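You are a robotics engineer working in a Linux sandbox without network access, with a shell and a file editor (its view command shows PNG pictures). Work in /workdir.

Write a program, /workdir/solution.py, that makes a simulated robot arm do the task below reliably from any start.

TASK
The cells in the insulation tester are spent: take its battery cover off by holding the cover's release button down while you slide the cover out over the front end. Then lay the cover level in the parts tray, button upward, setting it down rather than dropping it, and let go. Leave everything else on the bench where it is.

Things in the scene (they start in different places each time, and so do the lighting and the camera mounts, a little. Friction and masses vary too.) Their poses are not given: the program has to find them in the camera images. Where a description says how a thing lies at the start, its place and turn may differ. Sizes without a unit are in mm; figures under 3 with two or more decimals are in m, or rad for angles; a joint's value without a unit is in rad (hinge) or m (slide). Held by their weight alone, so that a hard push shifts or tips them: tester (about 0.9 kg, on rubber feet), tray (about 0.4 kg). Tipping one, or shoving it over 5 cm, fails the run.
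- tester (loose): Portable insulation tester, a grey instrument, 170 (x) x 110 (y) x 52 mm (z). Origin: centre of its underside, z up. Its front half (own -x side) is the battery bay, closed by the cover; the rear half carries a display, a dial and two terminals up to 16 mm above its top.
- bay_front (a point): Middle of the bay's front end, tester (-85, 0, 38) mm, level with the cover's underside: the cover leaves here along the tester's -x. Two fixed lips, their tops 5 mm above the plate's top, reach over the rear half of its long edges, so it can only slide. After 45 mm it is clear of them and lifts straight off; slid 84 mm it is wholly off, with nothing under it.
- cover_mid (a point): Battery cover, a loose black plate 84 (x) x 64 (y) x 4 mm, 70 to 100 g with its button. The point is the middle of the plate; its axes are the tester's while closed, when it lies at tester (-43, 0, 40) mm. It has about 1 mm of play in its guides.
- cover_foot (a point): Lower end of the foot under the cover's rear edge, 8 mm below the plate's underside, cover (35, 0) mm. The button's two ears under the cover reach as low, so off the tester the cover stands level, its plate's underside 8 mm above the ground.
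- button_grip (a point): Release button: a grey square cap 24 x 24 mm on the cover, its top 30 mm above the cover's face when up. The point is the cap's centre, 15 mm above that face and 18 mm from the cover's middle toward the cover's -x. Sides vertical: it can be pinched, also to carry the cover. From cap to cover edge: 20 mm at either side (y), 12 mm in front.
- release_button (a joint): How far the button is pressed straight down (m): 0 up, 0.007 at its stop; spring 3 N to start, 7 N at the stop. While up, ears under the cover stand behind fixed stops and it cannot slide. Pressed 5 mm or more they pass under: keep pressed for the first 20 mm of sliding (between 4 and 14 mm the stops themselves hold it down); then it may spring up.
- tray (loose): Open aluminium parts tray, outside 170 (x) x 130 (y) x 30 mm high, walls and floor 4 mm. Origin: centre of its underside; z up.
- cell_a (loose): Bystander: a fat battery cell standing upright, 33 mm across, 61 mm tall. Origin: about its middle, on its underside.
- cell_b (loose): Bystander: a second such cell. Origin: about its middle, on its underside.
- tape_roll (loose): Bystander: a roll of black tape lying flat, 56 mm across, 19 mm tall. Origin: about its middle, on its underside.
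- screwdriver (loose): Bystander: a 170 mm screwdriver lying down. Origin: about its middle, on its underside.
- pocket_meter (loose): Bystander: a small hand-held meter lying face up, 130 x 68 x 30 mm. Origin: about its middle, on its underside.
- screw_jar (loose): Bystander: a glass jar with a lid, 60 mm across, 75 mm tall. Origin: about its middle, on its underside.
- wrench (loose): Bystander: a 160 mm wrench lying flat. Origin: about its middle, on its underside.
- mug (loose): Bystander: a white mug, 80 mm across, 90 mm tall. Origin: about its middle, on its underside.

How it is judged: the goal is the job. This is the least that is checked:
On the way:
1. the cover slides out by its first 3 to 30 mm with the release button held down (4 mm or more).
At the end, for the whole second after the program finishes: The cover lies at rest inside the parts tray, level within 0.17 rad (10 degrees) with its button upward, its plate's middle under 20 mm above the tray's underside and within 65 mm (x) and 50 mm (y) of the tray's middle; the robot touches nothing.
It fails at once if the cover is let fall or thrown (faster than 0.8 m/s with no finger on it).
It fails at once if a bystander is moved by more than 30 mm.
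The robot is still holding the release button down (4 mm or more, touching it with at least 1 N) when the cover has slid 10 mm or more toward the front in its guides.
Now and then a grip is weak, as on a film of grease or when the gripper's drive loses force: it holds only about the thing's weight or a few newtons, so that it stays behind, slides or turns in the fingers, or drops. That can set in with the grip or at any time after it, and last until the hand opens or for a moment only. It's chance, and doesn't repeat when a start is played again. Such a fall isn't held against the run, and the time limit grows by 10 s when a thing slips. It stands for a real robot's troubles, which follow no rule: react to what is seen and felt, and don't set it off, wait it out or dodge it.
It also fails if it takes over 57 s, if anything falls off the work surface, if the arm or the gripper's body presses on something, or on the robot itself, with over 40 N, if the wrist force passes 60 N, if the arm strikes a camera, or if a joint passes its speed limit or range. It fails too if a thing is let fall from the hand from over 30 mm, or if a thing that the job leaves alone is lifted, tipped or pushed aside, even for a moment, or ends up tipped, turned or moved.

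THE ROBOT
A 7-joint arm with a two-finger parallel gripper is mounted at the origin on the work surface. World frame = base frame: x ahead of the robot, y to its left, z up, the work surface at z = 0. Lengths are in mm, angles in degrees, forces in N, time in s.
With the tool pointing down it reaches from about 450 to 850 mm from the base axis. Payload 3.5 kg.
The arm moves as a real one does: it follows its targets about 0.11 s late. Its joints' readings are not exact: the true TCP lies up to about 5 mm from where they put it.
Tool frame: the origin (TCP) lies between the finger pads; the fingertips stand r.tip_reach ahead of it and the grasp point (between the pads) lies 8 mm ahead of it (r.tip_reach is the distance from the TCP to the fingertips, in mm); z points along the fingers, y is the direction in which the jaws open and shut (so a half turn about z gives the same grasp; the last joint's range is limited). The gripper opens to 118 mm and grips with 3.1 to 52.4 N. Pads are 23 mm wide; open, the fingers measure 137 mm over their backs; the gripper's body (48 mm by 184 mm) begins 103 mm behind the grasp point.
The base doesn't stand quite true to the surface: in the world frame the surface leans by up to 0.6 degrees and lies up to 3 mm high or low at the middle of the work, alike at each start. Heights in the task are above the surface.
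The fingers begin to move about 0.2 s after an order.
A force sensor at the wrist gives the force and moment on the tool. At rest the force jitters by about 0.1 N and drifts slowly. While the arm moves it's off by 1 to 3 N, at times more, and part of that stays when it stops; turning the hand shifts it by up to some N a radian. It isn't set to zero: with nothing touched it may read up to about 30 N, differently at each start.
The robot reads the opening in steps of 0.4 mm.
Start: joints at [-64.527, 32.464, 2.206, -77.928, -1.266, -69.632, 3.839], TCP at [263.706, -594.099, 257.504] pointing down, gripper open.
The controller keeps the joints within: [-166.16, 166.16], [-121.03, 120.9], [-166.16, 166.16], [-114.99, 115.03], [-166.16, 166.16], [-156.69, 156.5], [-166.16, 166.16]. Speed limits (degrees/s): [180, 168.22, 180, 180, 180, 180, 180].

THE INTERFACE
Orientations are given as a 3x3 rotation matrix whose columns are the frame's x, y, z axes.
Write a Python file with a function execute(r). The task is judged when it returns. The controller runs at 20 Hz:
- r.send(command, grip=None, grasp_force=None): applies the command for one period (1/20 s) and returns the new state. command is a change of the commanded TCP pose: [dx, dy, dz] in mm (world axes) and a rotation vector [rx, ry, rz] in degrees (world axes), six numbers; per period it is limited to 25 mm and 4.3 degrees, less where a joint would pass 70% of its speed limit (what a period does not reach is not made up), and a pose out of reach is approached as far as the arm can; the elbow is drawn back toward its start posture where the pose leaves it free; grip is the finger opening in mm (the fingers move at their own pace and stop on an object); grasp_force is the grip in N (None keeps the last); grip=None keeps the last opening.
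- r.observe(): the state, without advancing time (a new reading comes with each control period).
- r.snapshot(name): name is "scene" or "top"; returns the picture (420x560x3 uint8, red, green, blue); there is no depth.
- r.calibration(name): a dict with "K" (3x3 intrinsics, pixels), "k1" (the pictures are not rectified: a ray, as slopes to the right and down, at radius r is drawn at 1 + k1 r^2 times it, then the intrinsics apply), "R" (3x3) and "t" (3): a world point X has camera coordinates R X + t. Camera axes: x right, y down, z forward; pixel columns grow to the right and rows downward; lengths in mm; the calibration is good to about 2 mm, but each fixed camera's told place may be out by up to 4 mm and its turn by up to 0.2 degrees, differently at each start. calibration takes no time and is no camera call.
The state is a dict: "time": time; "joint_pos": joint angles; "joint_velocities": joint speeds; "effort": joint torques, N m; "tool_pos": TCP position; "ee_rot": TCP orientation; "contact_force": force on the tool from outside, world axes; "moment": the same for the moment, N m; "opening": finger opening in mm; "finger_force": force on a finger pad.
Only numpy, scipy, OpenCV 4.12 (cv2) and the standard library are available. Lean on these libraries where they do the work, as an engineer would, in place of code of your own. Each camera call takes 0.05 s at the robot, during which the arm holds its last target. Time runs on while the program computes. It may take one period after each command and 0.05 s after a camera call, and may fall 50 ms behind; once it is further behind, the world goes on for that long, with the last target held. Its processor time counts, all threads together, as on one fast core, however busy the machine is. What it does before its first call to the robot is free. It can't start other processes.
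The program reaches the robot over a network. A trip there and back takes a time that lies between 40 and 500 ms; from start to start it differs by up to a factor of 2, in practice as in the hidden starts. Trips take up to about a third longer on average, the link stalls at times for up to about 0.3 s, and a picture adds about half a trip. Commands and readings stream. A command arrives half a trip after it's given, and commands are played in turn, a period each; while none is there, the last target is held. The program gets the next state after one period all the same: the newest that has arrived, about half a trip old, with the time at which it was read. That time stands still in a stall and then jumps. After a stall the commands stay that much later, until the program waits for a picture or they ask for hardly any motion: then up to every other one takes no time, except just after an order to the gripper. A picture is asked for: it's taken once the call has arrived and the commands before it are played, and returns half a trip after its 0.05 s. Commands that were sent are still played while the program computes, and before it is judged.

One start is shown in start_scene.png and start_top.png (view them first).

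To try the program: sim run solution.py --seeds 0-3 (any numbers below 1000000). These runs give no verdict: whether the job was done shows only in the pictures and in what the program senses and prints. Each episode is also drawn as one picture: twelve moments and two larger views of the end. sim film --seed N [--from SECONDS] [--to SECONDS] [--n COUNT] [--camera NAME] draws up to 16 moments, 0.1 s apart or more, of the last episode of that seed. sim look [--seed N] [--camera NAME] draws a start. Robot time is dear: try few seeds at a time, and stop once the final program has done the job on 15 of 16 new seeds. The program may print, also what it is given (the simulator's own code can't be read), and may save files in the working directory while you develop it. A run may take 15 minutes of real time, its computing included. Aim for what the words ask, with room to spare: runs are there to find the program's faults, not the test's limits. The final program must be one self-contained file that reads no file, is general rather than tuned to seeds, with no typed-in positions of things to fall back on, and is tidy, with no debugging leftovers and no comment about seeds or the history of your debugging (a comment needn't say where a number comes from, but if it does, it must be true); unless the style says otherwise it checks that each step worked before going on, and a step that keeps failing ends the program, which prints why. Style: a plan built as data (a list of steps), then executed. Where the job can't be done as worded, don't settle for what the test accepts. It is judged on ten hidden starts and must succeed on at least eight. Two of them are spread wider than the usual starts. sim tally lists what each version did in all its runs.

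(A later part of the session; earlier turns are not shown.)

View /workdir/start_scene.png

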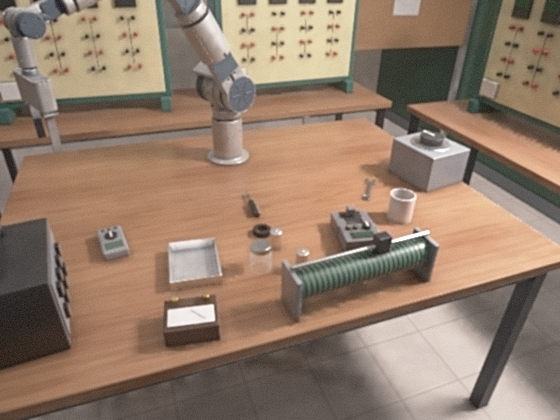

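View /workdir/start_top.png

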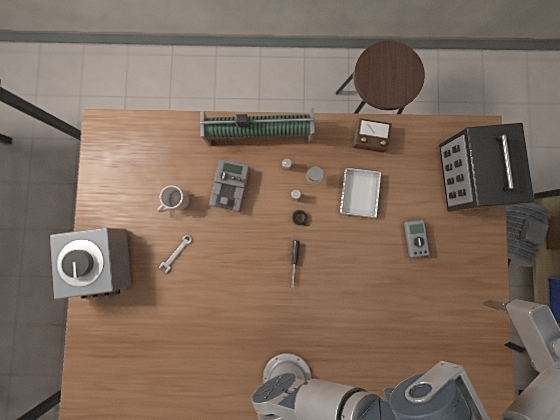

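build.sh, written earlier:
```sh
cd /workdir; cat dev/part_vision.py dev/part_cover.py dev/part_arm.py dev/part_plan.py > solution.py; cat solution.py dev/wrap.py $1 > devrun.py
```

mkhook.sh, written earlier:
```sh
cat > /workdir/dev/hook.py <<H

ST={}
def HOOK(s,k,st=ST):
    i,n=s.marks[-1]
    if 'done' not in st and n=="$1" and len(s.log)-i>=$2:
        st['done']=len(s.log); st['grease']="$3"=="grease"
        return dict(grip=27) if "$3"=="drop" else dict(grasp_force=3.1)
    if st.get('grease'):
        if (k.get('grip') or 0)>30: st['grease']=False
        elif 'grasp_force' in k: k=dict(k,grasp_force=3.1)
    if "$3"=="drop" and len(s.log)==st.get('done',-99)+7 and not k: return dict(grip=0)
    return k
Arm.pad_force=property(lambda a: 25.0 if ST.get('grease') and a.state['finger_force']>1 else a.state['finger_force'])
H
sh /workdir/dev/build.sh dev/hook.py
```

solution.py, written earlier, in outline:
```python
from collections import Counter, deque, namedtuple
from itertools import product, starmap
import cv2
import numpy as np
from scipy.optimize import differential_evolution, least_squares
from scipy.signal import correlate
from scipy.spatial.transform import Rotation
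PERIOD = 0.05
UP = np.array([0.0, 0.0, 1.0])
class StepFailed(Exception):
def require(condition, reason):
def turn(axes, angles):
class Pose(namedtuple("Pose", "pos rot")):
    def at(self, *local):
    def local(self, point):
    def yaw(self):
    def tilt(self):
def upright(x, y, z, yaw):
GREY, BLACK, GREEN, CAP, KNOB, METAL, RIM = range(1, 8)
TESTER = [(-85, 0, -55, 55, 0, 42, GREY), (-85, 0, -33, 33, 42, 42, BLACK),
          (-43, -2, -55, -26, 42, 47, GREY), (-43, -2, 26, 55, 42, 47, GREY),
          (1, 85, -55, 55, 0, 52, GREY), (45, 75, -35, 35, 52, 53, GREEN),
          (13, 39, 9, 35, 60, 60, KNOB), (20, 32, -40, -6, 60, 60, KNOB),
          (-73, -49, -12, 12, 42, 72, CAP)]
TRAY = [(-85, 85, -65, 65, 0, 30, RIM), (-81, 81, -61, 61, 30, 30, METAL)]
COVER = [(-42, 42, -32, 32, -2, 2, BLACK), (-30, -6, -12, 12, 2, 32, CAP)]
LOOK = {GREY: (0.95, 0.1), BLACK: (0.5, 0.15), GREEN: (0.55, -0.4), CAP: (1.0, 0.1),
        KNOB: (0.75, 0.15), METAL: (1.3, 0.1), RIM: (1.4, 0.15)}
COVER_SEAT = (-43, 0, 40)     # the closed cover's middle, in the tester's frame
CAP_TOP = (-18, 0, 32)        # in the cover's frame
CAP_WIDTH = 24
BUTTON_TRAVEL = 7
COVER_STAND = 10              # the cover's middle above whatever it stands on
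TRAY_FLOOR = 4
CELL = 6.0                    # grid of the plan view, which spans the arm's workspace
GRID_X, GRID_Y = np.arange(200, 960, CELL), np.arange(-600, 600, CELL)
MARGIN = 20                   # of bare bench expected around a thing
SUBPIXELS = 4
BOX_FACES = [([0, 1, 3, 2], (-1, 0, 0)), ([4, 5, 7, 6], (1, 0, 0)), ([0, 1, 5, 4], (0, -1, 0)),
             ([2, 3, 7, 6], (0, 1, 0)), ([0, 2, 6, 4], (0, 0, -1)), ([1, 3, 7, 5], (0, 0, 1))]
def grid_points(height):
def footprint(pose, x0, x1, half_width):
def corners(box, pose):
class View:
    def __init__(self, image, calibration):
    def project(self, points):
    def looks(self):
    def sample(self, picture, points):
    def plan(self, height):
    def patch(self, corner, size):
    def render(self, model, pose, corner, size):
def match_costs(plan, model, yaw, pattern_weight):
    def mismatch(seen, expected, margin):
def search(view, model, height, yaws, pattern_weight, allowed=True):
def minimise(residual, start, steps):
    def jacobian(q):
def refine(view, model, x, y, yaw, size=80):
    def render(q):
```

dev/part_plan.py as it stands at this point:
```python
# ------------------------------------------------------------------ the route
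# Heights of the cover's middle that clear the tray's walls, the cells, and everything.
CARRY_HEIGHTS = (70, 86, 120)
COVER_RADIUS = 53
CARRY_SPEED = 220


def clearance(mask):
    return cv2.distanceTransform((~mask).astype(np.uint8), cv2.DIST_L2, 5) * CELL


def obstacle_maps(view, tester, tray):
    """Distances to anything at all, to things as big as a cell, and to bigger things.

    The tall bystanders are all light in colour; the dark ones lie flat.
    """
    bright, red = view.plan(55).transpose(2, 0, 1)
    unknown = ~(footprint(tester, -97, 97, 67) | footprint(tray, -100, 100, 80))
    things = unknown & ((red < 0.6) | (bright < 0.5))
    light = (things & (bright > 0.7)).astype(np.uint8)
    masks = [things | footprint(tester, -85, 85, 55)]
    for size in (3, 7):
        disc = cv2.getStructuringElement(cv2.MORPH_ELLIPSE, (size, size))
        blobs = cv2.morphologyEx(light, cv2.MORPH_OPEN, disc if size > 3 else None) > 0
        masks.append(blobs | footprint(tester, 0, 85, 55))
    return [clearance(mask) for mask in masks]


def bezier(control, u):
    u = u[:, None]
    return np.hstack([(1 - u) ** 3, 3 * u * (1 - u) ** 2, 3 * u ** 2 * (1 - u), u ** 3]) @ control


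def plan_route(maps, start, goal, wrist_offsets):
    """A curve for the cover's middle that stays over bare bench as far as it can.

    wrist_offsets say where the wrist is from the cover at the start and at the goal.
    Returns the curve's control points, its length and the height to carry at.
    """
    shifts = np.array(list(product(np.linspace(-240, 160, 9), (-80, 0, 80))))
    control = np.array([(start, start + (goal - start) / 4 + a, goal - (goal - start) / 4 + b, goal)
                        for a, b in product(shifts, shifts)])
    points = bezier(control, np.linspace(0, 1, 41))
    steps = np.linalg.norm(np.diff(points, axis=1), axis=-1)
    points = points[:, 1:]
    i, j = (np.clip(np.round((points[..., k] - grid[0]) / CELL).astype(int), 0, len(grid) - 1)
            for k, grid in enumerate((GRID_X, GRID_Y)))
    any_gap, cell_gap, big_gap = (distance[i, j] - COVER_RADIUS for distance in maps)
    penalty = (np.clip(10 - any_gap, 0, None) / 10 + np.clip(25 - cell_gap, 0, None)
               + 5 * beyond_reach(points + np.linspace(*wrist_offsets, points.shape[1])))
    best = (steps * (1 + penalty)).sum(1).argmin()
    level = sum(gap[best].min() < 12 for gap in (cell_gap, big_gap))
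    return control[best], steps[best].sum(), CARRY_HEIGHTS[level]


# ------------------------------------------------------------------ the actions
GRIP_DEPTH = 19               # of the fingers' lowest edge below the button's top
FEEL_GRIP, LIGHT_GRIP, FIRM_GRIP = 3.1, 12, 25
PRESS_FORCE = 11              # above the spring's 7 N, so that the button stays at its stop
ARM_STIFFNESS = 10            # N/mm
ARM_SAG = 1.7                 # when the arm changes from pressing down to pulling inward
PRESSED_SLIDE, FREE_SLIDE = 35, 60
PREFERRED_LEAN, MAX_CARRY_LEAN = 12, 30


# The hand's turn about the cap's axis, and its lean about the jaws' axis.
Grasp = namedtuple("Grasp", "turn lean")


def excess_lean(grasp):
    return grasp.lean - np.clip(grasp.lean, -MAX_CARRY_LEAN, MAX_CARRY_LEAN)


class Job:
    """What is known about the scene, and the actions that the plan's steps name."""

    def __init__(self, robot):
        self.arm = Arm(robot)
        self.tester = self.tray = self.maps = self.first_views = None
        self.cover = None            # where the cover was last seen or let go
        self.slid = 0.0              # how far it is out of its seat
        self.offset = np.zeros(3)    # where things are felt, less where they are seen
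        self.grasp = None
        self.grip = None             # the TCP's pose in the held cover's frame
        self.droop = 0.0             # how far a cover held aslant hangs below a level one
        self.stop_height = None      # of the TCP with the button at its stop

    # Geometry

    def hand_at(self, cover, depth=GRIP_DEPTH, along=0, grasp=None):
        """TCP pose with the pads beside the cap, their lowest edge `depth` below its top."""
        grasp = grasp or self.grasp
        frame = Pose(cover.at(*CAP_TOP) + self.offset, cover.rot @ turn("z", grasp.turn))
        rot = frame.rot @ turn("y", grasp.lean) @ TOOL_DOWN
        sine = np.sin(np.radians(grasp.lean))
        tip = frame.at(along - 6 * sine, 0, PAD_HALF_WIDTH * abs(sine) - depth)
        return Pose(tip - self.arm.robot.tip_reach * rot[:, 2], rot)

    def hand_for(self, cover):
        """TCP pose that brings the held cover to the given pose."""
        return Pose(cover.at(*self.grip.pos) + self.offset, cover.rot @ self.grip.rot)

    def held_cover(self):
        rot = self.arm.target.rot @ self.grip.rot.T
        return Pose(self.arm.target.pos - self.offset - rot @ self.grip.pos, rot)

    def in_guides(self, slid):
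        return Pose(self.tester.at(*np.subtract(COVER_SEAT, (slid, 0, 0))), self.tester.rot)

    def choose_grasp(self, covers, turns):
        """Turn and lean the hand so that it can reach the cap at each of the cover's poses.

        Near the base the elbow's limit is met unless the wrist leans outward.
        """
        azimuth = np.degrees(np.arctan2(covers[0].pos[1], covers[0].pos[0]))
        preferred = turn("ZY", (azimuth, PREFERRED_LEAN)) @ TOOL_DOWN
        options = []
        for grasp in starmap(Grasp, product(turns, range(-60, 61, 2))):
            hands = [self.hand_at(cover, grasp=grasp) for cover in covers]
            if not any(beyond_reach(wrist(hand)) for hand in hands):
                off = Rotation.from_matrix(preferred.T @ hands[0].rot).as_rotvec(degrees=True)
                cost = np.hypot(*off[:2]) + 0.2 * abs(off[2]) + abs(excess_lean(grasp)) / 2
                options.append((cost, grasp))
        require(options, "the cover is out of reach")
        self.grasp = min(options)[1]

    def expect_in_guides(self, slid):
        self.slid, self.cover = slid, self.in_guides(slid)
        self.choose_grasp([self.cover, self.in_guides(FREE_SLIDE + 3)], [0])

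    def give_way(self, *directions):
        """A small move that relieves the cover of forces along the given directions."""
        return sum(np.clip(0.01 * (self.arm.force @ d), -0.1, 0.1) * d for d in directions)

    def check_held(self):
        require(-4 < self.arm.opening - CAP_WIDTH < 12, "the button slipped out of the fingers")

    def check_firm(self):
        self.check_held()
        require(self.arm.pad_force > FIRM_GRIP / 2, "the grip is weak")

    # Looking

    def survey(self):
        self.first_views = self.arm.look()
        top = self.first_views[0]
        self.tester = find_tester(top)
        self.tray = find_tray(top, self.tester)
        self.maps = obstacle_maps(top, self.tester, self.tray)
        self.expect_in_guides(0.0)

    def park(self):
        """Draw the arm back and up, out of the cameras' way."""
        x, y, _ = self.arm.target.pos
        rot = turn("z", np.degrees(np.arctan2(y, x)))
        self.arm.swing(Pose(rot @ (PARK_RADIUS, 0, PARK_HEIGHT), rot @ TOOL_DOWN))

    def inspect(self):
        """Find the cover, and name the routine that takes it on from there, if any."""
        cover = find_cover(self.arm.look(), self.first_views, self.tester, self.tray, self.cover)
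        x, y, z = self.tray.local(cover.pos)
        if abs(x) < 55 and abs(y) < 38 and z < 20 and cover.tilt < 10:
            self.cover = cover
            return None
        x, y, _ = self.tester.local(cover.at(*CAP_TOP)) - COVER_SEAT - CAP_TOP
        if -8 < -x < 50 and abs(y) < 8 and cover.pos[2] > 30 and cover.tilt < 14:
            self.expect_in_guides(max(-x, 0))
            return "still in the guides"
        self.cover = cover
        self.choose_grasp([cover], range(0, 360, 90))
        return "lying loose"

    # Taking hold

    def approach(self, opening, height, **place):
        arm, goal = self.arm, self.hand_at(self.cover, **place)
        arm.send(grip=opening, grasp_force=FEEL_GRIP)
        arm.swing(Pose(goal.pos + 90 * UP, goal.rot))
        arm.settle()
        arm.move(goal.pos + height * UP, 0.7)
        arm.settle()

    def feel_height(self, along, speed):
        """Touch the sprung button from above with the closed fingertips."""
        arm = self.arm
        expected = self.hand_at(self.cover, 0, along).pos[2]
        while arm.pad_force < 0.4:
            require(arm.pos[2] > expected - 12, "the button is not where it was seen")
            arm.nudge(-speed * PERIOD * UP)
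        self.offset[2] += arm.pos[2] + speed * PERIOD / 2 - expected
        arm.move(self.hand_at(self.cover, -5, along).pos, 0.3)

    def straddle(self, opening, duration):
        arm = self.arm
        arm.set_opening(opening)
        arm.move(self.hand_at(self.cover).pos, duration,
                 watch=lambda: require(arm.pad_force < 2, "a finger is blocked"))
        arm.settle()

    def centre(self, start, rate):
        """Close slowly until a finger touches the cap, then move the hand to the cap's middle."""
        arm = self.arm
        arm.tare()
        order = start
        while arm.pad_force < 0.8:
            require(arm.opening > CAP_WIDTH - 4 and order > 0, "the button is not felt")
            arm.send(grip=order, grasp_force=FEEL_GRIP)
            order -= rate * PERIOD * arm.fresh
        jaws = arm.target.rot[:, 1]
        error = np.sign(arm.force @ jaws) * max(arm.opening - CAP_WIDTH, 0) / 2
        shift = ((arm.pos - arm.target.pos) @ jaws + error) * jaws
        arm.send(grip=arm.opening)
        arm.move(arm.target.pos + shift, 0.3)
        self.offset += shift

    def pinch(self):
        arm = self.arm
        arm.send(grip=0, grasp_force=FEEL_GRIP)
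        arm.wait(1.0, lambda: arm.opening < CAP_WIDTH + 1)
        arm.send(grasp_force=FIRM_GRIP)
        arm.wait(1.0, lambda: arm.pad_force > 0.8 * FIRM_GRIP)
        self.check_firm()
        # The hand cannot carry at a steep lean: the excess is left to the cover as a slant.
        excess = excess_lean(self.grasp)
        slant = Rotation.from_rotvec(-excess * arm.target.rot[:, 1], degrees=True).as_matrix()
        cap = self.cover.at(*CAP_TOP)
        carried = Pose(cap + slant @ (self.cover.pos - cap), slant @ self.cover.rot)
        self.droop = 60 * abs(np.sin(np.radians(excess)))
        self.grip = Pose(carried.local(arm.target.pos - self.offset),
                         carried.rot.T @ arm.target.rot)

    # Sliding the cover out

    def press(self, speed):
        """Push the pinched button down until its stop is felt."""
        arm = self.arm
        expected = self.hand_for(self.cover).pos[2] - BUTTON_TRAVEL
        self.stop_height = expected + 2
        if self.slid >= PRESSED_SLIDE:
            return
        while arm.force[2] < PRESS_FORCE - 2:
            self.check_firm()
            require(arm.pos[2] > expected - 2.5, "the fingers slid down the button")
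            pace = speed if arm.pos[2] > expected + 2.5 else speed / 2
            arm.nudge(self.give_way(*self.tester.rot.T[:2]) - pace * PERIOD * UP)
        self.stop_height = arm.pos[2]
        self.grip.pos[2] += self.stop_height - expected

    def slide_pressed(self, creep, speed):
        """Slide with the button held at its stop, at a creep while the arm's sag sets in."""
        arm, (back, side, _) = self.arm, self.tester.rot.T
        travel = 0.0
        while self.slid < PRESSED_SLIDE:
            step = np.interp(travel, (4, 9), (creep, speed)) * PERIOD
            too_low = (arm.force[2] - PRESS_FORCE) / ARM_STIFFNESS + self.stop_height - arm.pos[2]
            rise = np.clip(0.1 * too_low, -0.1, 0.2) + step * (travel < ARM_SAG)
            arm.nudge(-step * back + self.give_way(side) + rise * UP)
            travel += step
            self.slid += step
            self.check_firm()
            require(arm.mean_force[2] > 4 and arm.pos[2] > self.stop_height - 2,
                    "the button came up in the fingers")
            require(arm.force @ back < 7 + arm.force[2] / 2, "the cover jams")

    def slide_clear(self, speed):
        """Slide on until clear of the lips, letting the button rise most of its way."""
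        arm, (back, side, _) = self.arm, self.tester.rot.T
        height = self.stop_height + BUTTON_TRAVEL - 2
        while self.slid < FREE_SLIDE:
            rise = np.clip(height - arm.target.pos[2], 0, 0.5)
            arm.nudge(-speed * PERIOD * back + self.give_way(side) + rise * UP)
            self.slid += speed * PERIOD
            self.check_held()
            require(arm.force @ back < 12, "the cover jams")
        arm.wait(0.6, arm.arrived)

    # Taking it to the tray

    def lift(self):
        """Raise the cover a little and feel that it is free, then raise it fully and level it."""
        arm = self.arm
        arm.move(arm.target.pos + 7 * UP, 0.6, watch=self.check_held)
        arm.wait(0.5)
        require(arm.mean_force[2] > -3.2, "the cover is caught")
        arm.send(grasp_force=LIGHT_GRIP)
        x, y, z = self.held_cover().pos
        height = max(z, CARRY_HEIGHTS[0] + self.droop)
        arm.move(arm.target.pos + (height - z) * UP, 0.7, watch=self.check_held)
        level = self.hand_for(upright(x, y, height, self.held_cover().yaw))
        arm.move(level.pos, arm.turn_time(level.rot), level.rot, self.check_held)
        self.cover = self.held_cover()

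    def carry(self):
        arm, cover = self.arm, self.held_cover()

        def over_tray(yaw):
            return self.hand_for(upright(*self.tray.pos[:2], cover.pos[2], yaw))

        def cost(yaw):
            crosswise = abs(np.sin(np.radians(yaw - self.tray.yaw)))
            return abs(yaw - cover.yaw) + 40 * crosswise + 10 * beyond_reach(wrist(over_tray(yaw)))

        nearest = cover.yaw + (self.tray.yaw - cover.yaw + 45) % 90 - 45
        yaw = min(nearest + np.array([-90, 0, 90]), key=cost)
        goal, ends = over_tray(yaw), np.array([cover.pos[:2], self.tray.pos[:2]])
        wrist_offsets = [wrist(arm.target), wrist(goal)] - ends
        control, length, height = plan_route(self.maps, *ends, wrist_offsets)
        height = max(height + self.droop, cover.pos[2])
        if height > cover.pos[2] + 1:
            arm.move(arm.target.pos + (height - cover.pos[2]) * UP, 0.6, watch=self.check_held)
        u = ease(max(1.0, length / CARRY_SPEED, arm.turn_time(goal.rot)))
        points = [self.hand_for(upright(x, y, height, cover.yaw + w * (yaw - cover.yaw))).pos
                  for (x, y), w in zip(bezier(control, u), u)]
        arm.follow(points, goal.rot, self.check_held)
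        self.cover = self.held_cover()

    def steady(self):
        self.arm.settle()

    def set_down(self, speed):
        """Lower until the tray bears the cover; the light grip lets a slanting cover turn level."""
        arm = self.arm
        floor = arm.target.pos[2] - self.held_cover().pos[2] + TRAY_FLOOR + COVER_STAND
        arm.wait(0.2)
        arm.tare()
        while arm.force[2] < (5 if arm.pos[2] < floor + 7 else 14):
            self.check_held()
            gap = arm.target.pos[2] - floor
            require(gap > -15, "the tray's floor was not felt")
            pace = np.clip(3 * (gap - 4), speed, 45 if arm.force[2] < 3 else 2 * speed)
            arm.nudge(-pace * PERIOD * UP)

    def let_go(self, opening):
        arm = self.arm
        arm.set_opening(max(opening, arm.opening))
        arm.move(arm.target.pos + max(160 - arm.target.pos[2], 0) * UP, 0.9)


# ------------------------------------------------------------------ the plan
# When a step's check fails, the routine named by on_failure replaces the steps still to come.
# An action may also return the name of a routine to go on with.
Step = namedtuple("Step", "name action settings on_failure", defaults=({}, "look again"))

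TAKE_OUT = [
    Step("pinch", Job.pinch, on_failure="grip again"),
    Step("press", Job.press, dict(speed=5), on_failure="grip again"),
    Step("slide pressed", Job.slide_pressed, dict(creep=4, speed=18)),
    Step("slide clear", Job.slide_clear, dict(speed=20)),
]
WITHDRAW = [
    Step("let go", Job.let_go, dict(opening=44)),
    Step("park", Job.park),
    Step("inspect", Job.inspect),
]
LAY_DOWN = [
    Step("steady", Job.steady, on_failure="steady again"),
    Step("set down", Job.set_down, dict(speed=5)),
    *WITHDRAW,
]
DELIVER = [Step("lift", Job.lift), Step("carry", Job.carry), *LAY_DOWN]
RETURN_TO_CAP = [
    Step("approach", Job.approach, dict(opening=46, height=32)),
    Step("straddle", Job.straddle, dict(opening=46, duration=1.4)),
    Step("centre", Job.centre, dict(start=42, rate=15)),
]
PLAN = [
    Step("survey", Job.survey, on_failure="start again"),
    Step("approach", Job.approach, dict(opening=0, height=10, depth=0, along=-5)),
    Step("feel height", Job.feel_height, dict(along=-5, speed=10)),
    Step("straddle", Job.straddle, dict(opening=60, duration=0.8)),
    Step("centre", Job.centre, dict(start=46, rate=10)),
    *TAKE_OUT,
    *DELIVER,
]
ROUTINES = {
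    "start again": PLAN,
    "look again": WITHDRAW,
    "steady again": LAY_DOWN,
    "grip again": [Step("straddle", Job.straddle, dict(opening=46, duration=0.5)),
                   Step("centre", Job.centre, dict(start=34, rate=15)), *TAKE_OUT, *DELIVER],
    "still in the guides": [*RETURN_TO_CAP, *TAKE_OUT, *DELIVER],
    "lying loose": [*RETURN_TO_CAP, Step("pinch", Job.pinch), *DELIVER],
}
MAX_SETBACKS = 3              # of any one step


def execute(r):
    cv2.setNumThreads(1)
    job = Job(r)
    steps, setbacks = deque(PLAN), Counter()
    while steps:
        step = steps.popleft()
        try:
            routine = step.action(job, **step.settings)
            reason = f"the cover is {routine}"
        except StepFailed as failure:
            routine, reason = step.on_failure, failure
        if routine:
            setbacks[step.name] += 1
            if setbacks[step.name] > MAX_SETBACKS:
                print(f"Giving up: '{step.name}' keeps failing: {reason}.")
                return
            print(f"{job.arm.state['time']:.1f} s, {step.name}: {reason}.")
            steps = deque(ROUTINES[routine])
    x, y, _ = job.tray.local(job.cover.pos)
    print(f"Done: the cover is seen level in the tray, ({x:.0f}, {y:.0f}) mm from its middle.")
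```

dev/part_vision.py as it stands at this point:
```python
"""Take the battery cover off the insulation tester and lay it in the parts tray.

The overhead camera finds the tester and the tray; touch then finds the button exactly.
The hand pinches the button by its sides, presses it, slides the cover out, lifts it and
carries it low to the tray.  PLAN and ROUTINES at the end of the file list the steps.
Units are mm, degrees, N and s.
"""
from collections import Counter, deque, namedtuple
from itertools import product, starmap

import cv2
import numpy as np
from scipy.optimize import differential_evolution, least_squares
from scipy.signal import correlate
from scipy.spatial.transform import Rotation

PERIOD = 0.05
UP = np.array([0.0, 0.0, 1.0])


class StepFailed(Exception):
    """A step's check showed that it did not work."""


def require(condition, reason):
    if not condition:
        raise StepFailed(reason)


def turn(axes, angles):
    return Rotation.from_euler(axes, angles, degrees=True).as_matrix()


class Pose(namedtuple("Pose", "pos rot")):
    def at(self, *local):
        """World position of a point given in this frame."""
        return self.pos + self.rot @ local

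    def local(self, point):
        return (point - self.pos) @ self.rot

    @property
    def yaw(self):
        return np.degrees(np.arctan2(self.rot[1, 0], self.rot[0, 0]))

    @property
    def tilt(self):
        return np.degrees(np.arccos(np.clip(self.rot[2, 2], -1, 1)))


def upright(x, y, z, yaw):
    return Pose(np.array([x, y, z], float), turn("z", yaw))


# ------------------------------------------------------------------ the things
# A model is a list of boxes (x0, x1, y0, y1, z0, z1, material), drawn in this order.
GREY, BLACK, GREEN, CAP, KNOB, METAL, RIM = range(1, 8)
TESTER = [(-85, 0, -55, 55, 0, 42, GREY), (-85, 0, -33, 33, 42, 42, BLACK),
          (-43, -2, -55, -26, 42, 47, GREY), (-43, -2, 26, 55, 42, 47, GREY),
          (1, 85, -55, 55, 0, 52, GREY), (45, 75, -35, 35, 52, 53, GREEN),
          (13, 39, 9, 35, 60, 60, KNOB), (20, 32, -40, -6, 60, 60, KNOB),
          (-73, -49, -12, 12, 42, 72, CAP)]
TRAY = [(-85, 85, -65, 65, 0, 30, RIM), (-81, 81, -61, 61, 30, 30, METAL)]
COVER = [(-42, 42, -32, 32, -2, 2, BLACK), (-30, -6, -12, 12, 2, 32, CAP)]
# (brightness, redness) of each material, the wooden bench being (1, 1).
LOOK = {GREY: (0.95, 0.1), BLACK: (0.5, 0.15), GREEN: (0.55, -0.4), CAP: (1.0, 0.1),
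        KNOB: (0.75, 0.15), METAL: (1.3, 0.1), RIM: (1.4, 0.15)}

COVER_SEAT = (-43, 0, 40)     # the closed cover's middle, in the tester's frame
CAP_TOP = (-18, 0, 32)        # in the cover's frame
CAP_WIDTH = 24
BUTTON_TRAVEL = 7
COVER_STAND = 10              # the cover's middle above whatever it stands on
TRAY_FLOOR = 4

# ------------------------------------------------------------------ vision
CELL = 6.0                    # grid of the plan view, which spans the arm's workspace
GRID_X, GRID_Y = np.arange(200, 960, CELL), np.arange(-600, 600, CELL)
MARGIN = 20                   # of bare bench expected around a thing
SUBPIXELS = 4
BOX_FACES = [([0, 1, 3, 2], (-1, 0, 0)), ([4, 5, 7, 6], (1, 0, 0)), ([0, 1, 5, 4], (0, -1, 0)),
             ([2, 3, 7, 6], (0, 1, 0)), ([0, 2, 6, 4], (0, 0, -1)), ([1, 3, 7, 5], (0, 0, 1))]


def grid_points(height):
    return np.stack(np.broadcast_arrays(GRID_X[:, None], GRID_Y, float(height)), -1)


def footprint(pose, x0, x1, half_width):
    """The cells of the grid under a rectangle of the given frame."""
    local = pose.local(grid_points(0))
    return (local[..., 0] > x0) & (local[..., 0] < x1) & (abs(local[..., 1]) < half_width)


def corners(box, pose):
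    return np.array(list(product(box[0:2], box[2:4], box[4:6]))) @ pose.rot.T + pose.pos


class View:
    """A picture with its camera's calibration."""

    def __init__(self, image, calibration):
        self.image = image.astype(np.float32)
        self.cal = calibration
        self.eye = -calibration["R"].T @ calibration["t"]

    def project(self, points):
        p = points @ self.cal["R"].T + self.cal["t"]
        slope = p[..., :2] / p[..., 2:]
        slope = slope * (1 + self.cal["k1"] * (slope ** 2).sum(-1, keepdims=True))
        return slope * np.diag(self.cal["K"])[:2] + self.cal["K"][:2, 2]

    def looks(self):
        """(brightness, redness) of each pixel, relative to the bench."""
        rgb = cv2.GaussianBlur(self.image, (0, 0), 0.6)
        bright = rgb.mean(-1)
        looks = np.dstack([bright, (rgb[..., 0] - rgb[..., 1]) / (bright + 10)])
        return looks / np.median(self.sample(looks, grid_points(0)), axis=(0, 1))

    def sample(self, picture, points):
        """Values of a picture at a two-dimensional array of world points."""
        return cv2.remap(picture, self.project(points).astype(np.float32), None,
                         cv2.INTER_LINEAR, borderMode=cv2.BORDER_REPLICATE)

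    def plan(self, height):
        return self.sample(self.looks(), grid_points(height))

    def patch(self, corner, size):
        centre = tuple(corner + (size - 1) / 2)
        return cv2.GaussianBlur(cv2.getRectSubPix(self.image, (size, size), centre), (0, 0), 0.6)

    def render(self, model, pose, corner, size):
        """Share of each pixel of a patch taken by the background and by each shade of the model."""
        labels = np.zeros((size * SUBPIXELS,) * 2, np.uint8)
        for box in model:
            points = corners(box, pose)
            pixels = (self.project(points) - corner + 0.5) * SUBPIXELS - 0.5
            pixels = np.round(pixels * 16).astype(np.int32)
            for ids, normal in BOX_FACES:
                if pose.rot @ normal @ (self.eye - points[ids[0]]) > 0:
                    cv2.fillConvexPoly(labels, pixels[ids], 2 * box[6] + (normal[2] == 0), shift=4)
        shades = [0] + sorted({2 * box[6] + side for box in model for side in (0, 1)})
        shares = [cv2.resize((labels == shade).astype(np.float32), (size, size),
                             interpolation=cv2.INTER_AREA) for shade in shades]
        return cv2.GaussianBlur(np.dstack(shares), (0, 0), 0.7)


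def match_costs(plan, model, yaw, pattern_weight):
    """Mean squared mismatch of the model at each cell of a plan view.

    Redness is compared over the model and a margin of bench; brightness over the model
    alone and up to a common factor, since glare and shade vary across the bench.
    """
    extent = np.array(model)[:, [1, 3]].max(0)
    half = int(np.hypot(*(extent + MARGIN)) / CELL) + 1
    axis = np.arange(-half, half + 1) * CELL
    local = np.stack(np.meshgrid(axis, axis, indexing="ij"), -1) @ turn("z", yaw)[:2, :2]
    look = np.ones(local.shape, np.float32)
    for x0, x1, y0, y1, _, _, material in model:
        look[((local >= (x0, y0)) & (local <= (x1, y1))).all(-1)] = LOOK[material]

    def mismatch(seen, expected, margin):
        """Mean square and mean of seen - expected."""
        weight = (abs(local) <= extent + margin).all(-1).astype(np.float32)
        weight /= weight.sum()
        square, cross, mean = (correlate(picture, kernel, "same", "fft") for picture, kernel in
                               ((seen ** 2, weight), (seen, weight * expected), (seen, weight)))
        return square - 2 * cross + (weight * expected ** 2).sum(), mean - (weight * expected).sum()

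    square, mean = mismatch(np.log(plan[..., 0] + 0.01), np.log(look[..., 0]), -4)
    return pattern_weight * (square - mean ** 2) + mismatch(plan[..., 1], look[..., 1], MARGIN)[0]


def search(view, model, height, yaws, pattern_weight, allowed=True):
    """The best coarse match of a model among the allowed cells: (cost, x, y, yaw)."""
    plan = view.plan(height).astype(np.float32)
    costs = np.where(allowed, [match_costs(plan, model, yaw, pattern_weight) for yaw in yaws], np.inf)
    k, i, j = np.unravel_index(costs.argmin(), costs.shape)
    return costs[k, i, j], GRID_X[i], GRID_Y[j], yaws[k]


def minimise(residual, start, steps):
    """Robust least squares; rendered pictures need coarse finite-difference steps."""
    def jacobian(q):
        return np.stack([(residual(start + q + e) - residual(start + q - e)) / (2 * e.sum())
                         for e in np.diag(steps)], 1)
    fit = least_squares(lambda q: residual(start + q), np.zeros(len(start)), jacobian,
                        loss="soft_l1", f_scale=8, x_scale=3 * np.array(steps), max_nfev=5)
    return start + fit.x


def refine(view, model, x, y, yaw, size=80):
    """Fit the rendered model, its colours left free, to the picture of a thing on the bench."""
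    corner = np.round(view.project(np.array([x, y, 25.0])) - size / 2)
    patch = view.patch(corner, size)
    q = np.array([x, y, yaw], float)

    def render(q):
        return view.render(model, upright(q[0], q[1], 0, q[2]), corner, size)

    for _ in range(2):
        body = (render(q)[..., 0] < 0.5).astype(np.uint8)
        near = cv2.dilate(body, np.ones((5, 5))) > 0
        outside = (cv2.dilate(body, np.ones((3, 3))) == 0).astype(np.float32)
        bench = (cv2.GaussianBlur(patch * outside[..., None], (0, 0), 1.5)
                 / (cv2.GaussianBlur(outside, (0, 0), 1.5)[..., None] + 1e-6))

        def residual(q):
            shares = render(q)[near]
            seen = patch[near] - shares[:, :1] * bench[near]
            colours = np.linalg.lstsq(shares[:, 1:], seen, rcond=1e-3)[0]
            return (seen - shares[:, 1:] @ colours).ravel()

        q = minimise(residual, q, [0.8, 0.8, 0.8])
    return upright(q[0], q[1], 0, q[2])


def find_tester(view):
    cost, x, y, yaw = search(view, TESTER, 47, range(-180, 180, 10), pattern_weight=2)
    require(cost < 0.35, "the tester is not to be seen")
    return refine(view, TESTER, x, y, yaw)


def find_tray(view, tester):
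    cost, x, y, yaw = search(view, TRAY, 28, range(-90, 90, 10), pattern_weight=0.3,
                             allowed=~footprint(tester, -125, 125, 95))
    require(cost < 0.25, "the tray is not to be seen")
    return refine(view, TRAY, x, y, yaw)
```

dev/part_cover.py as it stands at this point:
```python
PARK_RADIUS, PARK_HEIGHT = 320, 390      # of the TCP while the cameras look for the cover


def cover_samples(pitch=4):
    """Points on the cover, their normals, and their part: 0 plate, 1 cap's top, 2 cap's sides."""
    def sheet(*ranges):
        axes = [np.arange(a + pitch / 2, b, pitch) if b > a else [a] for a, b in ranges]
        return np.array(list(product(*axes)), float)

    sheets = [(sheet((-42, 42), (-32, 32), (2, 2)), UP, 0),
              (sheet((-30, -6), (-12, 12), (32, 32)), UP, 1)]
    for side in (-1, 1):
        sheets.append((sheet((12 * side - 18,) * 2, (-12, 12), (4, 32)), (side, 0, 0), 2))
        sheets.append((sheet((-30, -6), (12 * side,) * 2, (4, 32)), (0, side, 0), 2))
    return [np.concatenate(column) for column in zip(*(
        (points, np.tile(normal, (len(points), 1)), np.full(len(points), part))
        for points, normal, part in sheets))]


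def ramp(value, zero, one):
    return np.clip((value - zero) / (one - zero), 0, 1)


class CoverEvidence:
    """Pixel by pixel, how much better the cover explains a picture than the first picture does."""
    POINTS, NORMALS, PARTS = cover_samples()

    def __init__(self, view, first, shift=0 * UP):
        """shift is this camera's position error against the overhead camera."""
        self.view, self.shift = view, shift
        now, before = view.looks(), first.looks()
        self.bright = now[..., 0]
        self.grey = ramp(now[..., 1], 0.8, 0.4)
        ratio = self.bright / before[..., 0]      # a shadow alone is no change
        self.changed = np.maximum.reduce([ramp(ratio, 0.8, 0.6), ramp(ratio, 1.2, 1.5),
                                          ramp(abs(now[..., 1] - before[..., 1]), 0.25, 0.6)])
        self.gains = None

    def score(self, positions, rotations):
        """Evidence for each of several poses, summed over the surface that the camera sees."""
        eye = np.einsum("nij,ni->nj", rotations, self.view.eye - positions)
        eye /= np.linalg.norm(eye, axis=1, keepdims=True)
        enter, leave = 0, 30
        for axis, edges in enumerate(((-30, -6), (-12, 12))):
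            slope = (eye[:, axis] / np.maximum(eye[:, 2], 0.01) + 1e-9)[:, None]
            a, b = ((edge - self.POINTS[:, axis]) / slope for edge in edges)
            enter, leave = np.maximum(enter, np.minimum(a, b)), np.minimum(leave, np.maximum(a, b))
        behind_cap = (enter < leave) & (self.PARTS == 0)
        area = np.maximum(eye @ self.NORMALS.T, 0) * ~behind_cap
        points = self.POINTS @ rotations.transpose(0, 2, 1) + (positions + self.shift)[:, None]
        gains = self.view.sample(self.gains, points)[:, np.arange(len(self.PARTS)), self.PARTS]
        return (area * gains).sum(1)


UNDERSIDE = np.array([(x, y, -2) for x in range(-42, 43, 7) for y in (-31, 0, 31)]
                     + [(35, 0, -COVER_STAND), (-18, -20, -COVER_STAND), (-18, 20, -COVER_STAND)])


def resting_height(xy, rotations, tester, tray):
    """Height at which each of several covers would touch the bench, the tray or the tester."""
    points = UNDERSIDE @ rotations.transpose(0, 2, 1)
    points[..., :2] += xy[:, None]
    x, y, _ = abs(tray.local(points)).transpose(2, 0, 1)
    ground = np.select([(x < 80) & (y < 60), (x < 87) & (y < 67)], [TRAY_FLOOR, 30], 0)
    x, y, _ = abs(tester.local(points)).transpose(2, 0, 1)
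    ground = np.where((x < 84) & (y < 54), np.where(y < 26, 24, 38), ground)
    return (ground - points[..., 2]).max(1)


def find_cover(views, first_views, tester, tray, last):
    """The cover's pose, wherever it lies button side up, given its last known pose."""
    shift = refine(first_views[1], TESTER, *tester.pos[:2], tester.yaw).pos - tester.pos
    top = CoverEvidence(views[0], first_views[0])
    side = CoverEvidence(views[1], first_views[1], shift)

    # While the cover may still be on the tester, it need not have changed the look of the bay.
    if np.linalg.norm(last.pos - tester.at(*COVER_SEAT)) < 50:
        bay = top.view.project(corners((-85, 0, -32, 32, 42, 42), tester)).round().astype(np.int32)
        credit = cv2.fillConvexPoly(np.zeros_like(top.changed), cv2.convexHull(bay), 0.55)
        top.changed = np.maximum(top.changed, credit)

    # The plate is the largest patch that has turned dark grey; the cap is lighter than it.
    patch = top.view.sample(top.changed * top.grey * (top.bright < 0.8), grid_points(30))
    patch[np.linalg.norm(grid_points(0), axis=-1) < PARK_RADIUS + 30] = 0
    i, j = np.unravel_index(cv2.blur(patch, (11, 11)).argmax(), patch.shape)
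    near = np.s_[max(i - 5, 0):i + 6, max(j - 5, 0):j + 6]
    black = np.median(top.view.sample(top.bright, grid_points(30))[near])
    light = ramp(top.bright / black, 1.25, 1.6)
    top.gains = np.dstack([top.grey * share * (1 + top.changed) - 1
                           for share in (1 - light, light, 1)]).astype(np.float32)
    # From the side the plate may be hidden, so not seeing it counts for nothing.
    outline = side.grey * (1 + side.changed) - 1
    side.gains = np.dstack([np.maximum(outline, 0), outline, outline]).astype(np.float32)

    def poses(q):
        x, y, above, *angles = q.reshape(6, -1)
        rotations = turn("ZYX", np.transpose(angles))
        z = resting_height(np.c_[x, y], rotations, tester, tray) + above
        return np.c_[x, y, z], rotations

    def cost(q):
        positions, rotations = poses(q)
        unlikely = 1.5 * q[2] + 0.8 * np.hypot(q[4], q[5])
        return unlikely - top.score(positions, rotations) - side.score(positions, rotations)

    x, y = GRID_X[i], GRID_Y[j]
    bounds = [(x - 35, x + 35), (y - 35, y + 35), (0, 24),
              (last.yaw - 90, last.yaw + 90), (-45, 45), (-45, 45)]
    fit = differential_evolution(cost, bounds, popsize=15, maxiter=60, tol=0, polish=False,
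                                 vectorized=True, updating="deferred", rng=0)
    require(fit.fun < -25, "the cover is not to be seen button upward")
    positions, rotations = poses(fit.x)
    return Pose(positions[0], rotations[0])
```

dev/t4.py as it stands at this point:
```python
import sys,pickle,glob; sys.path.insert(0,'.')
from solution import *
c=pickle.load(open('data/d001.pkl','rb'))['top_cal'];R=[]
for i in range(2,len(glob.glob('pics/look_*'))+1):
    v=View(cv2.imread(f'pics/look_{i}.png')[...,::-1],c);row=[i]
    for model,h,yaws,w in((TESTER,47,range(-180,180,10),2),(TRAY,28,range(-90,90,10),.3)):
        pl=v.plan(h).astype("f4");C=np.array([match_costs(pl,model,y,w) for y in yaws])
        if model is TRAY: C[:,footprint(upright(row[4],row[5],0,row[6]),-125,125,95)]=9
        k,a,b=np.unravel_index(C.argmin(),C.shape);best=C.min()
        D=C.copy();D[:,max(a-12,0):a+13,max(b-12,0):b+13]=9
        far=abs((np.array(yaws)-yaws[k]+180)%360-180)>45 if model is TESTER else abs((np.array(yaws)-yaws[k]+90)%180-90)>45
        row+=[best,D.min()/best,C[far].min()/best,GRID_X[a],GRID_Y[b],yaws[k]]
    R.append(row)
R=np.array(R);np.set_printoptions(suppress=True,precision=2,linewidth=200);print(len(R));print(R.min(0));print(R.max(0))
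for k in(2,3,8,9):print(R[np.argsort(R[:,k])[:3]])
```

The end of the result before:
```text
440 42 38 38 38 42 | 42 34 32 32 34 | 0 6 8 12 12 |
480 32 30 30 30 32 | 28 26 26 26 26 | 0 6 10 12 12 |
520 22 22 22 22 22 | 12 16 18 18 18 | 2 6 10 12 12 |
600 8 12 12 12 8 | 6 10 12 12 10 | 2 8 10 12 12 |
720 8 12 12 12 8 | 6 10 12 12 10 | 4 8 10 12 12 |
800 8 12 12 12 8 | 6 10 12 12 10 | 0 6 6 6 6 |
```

```bash
cd /workdir; python3 - <<'E'
p='dev/part_plan.py';s=open(p).read()
def rep(a,b):
    global s
    assert a in s,a
    s=s.replace(a,b)
a=s.index("        # The hand cannot carry");b=s.index("    # Sliding the cover out")
s=s[:a]+"        self.hold_as(self.cover)\n\n"+s[b:]
rep("    def held_cover(self):","""    def hold_as(self, cover):
        \"\"\"Note the grip, taking the cover in the hand to have the given pose.\"\"\"
        hand = self.arm.target
        self.grip = Pose(cover.local(hand.pos - self.offset), cover.rot.T @ hand.rot)

    def held_cover(self):""")
rep("""        x, y, z = self.held_cover().pos
""","""        # The hand cannot carry at a steep lean: the excess is left to the cover as a slant.
        cover, excess = self.held_cover(), np.radians(excess_lean(self.grasp))
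        slant = Rotation.from_rotvec(-excess * arm.target.rot[:, 1]).as_matrix()
        cap = cover.at(*CAP_TOP)
        self.hold_as(Pose(cap + slant @ (cover.pos - cap), slant @ cover.rot))
        self.droop = 60 * abs(np.sin(excess))
        x, y, z = self.held_cover().pos
""")
rep("# where the cover was last seen or let go","# the cover's last known pose")
rep("        self.grasp = None\n","        self.grasp = None            # as chosen for that pose\n")
open(p,'w').write(s)
p='dev/part_vision.py';s=open(p).read()
rep("    costs = np.where(allowed, [match_costs(plan, model, yaw, pattern_weight) for yaw in yaws], np.inf)\n","    costs = [match_costs(plan, model, yaw, pattern_weight) for yaw in yaws]\n    costs = np.where(allowed, costs, np.inf)\n")
open(p,'w').write(s)
p='dev/part_cover.py';s=open(p).read()
rep("PARK_RADIUS, PARK_HEIGHT = 320","# ------------------------------------------------------------------ finding the cover again\nPARK_RADIUS, PARK_HEIGHT = 320")
rep("top.changed * top.grey * (top.bright < 0.8), grid","top.changed * top.grey * ramp(top.bright, 1.2, 0.9), grid")
open(p,'w').write(s)
E
sh dev/build.sh; cat > dev/t6.py <<'E'
import sys,pickle,glob; sys.path.insert(0,'.')
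from solution import *
np.set_printoptions(suppress=True,precision=2,linewidth=200)
c=pickle.load(open('data/d001.pkl','rb'))['top_cal'];R=[]
for i in range(2,104):
    v=View(cv2.imread(f'pics/look_{i}.png')[...,::-1],c);_,x,y,yaw=search(v,TESTER,47,range(-30,31,10),2);t=refine(v,TESTER,x,y,yaw)
    L=v.sample(v.looks(),np.array([[t.at(-25,0,42),t.at(-61,0,72)]]))[0];R.append([i,*L[0],L[1,0]/L[0,0]])
R=np.array(R);print(np.percentile(R,[0,5,50,95,100],axis=0));print(R[np.argsort(R[:,3])[:4]])
for f in sorted(glob.glob('data/r_*')):
    pics=pickle.load(open(f,'rb'))[3];a,b=[View(p[1],p[2]) for p in (pics[0],pics[-2])];t=find_tester(a)
    u,w=np.meshgrid(np.arange(5,90,1.5),np.arange(-57,57.1,1.5));P=np.stack([u,w,u*0+52],-1)@t.rot.T+t.pos
    _,M=cv2.findTransformECC(a.sample(a.image.mean(-1),P),b.sample(b.image.mean(-1),P),np.eye(2,3,dtype='f4'),cv2.MOTION_EUCLIDEAN)
    print(f[7:12],((M@[28,38,1]-[28,38])*1.5).round(1),round(np.degrees(M[1,0]),1),end=' | ')
E
OMP_NUM_THREADS=1 python3 dev/t6.py
```

```text
[[  2.     0.41   0.02   1.56]
 [  7.05   0.48   0.05   1.71]
 [ 52.5    0.6    0.11   1.96]
 [ 97.95   0.73   0.35   2.3 ]
 [103.     0.79   0.43   2.56]]
[[19.    0.63  0.43  1.56]
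 [81.    0.72  0.07  1.57]
 [14.    0.74  0.25  1.6 ]
 [87.    0.74  0.23  1.69]]
19360 [-0.   0.1] 0.0 | 19367 [-0.  -0.1] 0.0 | 19686 [-0.1 -0. ] 0.2 | 19713 [-0.  -0.2] 0.2 | 19752 [-0.  0.] 0.0 | 19753 [ 0.1 -1.1] 0.6 | 20251 [-0. -0.] 0.3 | 20343 [ 0.4 -0.3] 0.4 | 20475 [ 0.1 -0.4] 0.3 | 20751 [ 0.5 -0.2] -0.1 | 20758 [-0.1 -0.5] 0.3 | 20761 [-0.2 -0.8] 0.8 | 20764 [-0.1 -1.2] 0.1 | 20829 [0. 0.] 0.2 | 20835 [0. 0.] -0.1 | 20947 [-0.   0.1] -0.1 | 21071 [-0.7 -0.3] 0.4 | 21184 [-0.  -0.2] 0.3 | 21275 [0. 0.] 0.0 | 21398 [-0.1  0. ] -0.1 |
```

```bash
cd /workdir; sed -i 's/while arm.pad_force < 0.8:/while arm.pad_force < 0.6:/; s/dict(start=46, rate=10)/dict(start=46, rate=8)/' dev/part_plan.py; sh dev/build.sh; OMP_NUM_THREADS=1 python3 dev/t3.py data/r_2* | cut -c6-140; sim run devrun.py --seeds 21; sh dev/mkhook.sh carry 16 drop; sim run devrun.py --seeds 19-20;  sh dev/mkhook.sh "slide clear" 18 drop; sim run devrun.py --seeds 36; sim tally | tail -4
```

```text
r_20251_686_156.pkl [  0.  -22.3 -34.2  -0. ] te [-106.4   -0.9   25.3] tr [-178.5  270.5   25.3] 34 -169 1.37
r_20251_686_156.pkl [  0.  -20.3  -0.    0. ] te [  63.3 -279.5   14. ] tr [-0.3 -2.8 14. ] 0 -457 1.42
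r_20343_561_267.pkl [ 0.  -7.5 -3.7 -1.5] te [-40.5  -1.8  43.6] tr [-151.8  462.4   43.6] 4 -83 1.83
r_20343_561_267.pkl [ 0.  -8.4 -4.5 -1.1] te [-40.1  -2.   43.9] tr [-151.5  462.2   43.9] 5 -82 1.74
r_20343_561_267.pkl [ 0.  -7.9 -4.7 -1.3] te [-40.2  -1.9  44.1] tr [-151.6  462.3   44.1] 5 -84 1.61
r_20343_561_267.pkl [ 0.  -7.4 -4.8 -1.4] te [-40.1  -1.8  44.3] tr [-151.5  462.4   44.3] 5 -84 1.76
r_20475_576_-213.pkl [  0.    8.2 -24.8   0.5] te [-116.9  402.4   20.1] tr [-110.5  -21.8   20.1] 25 -233 1.52
r_20475_576_-213.pkl [ 0.  15.8  1.8  2.9] te [-26.4 467.7  15.1] tr [-0.1 -5.1 15.1] 3 -457 1.57
r_20751_684_-92.pkl [ 0.  19.4  1.2  2.3] te [ 61.2 158.9  14.7] tr [ 0.1 -5.2 14.7] 3 -415 1.38
r_20758_647_232.pkl [ 0.  15.5  0.1  0.2] te [ 104.7 -516.4   14.1] tr [-4.7 -0.3 14.1] 0 -424 1.64
r_20761_474_282.pkl [  0.  -15.    0.6  -1.2] te [ 244.9 -439.8   14.4] tr [-1.5 -1.2 14.4] 1 -446 1.69
r_20764_623_286.pkl [ 0.  -5.2  0.3  0.2] te [-120.4 -578.    14.2] tr [-3.8 -0.7 14.2] 0 -429 1.52
r_20829_542_-111.pkl [  0.  -20.6   1.7   0.3] te [-52.9 414.9  15.1] tr [ 3.2 -3.7 15.1] 2 -441 1.64
r_20835_596_-125.pkl [  0.  -22.2   3.6  -2.8] te [  4.5 340.5  16.2] tr [ 3.  -4.  16.2] 5 -457 1.46
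r_20947_521_-257.pkl [0.  8.8 3.1 0.2] te [197.  503.7  15.9] tr [ 0.3 -3.6 15.9] 3 -385 1.59
r_21071_651_188.pkl [  0.  -19.6  -0.1  -0. ] te [-49.4  -0.3  40. ] tr [-47.3 344.8  40. ] 0 -133 1.54
r_21071_651_188.pkl [ 0.  -8.1  0.1  0.1] te [  70.4 -328.4   14.1] tr [-6.6 -2.1 14.1] 0 -448 1.7
r_21184_634_-177.pkl [ 0.  -3.  -3.2  0.2] te [-44.4  -0.1  42.1] tr [-154.8 -287.5   42.1] 3 -125 1.83
r_21184_634_-177.pkl [ 0.  15.2  2.3  0.4] te [-13.8 320.7  15.4] tr [-2.1 -3.7 15.4] 2 -450 1.78
r_21275_644_62.pkl [ 0.   4.3  0.1 -0.2] te [-107.9 -340.    14.1] tr [10.9  3.4 14.1] 0 -437 2.32
r_21398_621_-228.pkl [  0.  -19.1   0.1   0.2] te [-126.    -1.1   10.1] tr [-189.1 -422.2   10.1] 0 -334 1.7
r_21398_621_-228.pkl [ 0.   1.5  0.8 -0.4] te [-116.4  457.2   14.6] tr [ 0.5 -4.9 14.6] 1 -379 2.14
seed 21: ran (31.8 s, 0.94 s of it while the program computed)
  peaks (forces smoothed over 0.04 s; joint_speed as a share of its limit): {'wrist_N': 25.84, 'joint_speed': 0.35}
  printed:
    Done: the cover is seen level in the tray, (-1, -0) mm from its middle.
    survey@0.0 approach@4.8 feel height@6.3 straddle@7.8 centre@11.3 pinch@11.7 press@14.1 slide pressed@17.1 slide clear@18.5 lift@20.4 carry@22.1 steady@22.3 set down@27.0 let go@28.4 park@29.5 inspect@29.5
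    offset [-0.  -0.2  0.7] lean Grasp(turn=0, lean=10) yaw -18.9 j4 -108.4 data/r_22984_697_111.pkl
seed 21 drawn, picture: /workdir/pics/film_24_21.png
1 run
seed 19: ran (53.79 s, 2.58 s of it while the program computed)
  peaks (forces smoothed over 0.04 s; joint_speed as a share of its limit): {'wrist_N': 24.29, 'joint_speed': 0.48}
  printed:
    20.9 s, set down: the button slipped out of the fingers.
    23.4 s, inspect: the cover is lying loose.
    29.9 s, pinch: the button slipped out of the fingers.
    32.3 s, inspect: the cover is lying loose.
    38.6 s, centre: the button is not felt.
    41.1 s, inspect: the cover is lying loose.
    48.3 s, centre: the button is not felt.
    Giving up: 'inspect' keeps failing: the cover is lying loose.
    survey@0.0 approach@3.7 feel height@5.4 straddle@6.9 centre@10.3 pinch@10.6 press@12.8 slide pressed@15.8 slide clear@17.1 lift@19.1 carry@20.4 steady@20.7 set down@20.9 let go@22.4 park@23.4 inspect@23.4 approach@26.7 straddle@28.2 centre@29.4 pinch@29.9 let go@31.3 park@32.3 inspect@32.3 approach@35.3 straddle@36.8 centre@38.6 let go@40.0 park@41.1 inspect@41.1 approach@45.0 straddle@46.5 centre@48.3 let go@49.7 park@51.5 inspect@51.5
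    offset [-1.1  2.8  2.2] lean Grasp(turn=90, lean=32) yaw -19.5 j4 -111.0 data/r_23118_594_-177.pkl
seed 20: ran (41.85 s, 2.09 s of it while the program computed)
  peaks (forces smoothed over 0.04 s; joint_speed as a share of its limit): {'wrist_N': 25.89, 'joint_speed': 0.35}
  printed:
    20.2 s, carry: the button slipped out of the fingers.
    22.9 s, inspect: the cover is lying loose.
    Done: the cover is seen level in the tray, (-0, -2) mm from its middle.
    survey@0.0 approach@3.4 feel height@5.2 straddle@7.0 centre@9.2 pinch@10.0 press@12.1 slide pressed@15.2 slide clear@16.7 lift@18.6 carry@20.2 let go@21.7 park@22.9 inspect@22.9 approach@26.6 straddle@28.0 centre@29.9 pinch@30.2 lift@32.2 carry@33.2 steady@33.4 set down@36.6 let go@38.1 park@39.3 inspect@39.3
    offset [-0.   5.3 -1.9] lean Grasp(turn=0, lean=12) yaw 1.1 j4 -109.3 data/r_23082_502_-299.pkl
seed 19 drawn, picture: /workdir/pics/film_26_19.png
seed 20 drawn, picture: /workdir/pics/film_26_20.png
2 run
seed 36: ran (41.26 s, 1.69 s of it while the program computed)
  peaks (forces smoothed over 0.04 s; joint_speed as a share of its limit): {'wrist_N': 27.09, 'joint_speed': 0.43}
  printed:
    18.7 s, lift: the button slipped out of the fingers.
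    21.1 s, inspect: the cover is lying loose.
    Done: the cover is seen level in the tray, (-4, 0) mm from its middle.
    survey@0.0 approach@4.8 feel height@6.6 straddle@8.5 centre@11.0 pinch@11.8 press@13.9 slide pressed@17.0 slide clear@18.4 lift@18.7 let go@20.3 park@21.1 inspect@21.1 approach@24.6 straddle@26.1 centre@28.0 pinch@28.4 lift@30.3 carry@32.3 steady@32.5 set down@36.2 let go@37.6 park@38.9 inspect@38.9
    offset [-0.   4.4  0.5] lean Grasp(turn=0, lean=28) yaw -4.2 j4 -110.6 data/r_23211_506_101.pkl
seed 36 drawn, picture: /workdir/pics/film_27_36.png
1 run
version 16, devrun.py: 1 runs, on seeds 21; peak wrist force 26 N, highest fall 0 mm, largest shift of a thing to be left alone 0 mm
version 17, devrun.py: 2 runs, on seeds 19-20; peak wrist force 26 N, highest fall 34 mm, largest shift of a thing to be left alone 0 mm
version 18, devrun.py: 1 runs, on seeds 36; peak wrist force 27 N, highest fall 2 mm, largest shift of a thing to be left alone 0 mm
The program as it stands hasn't run.
```

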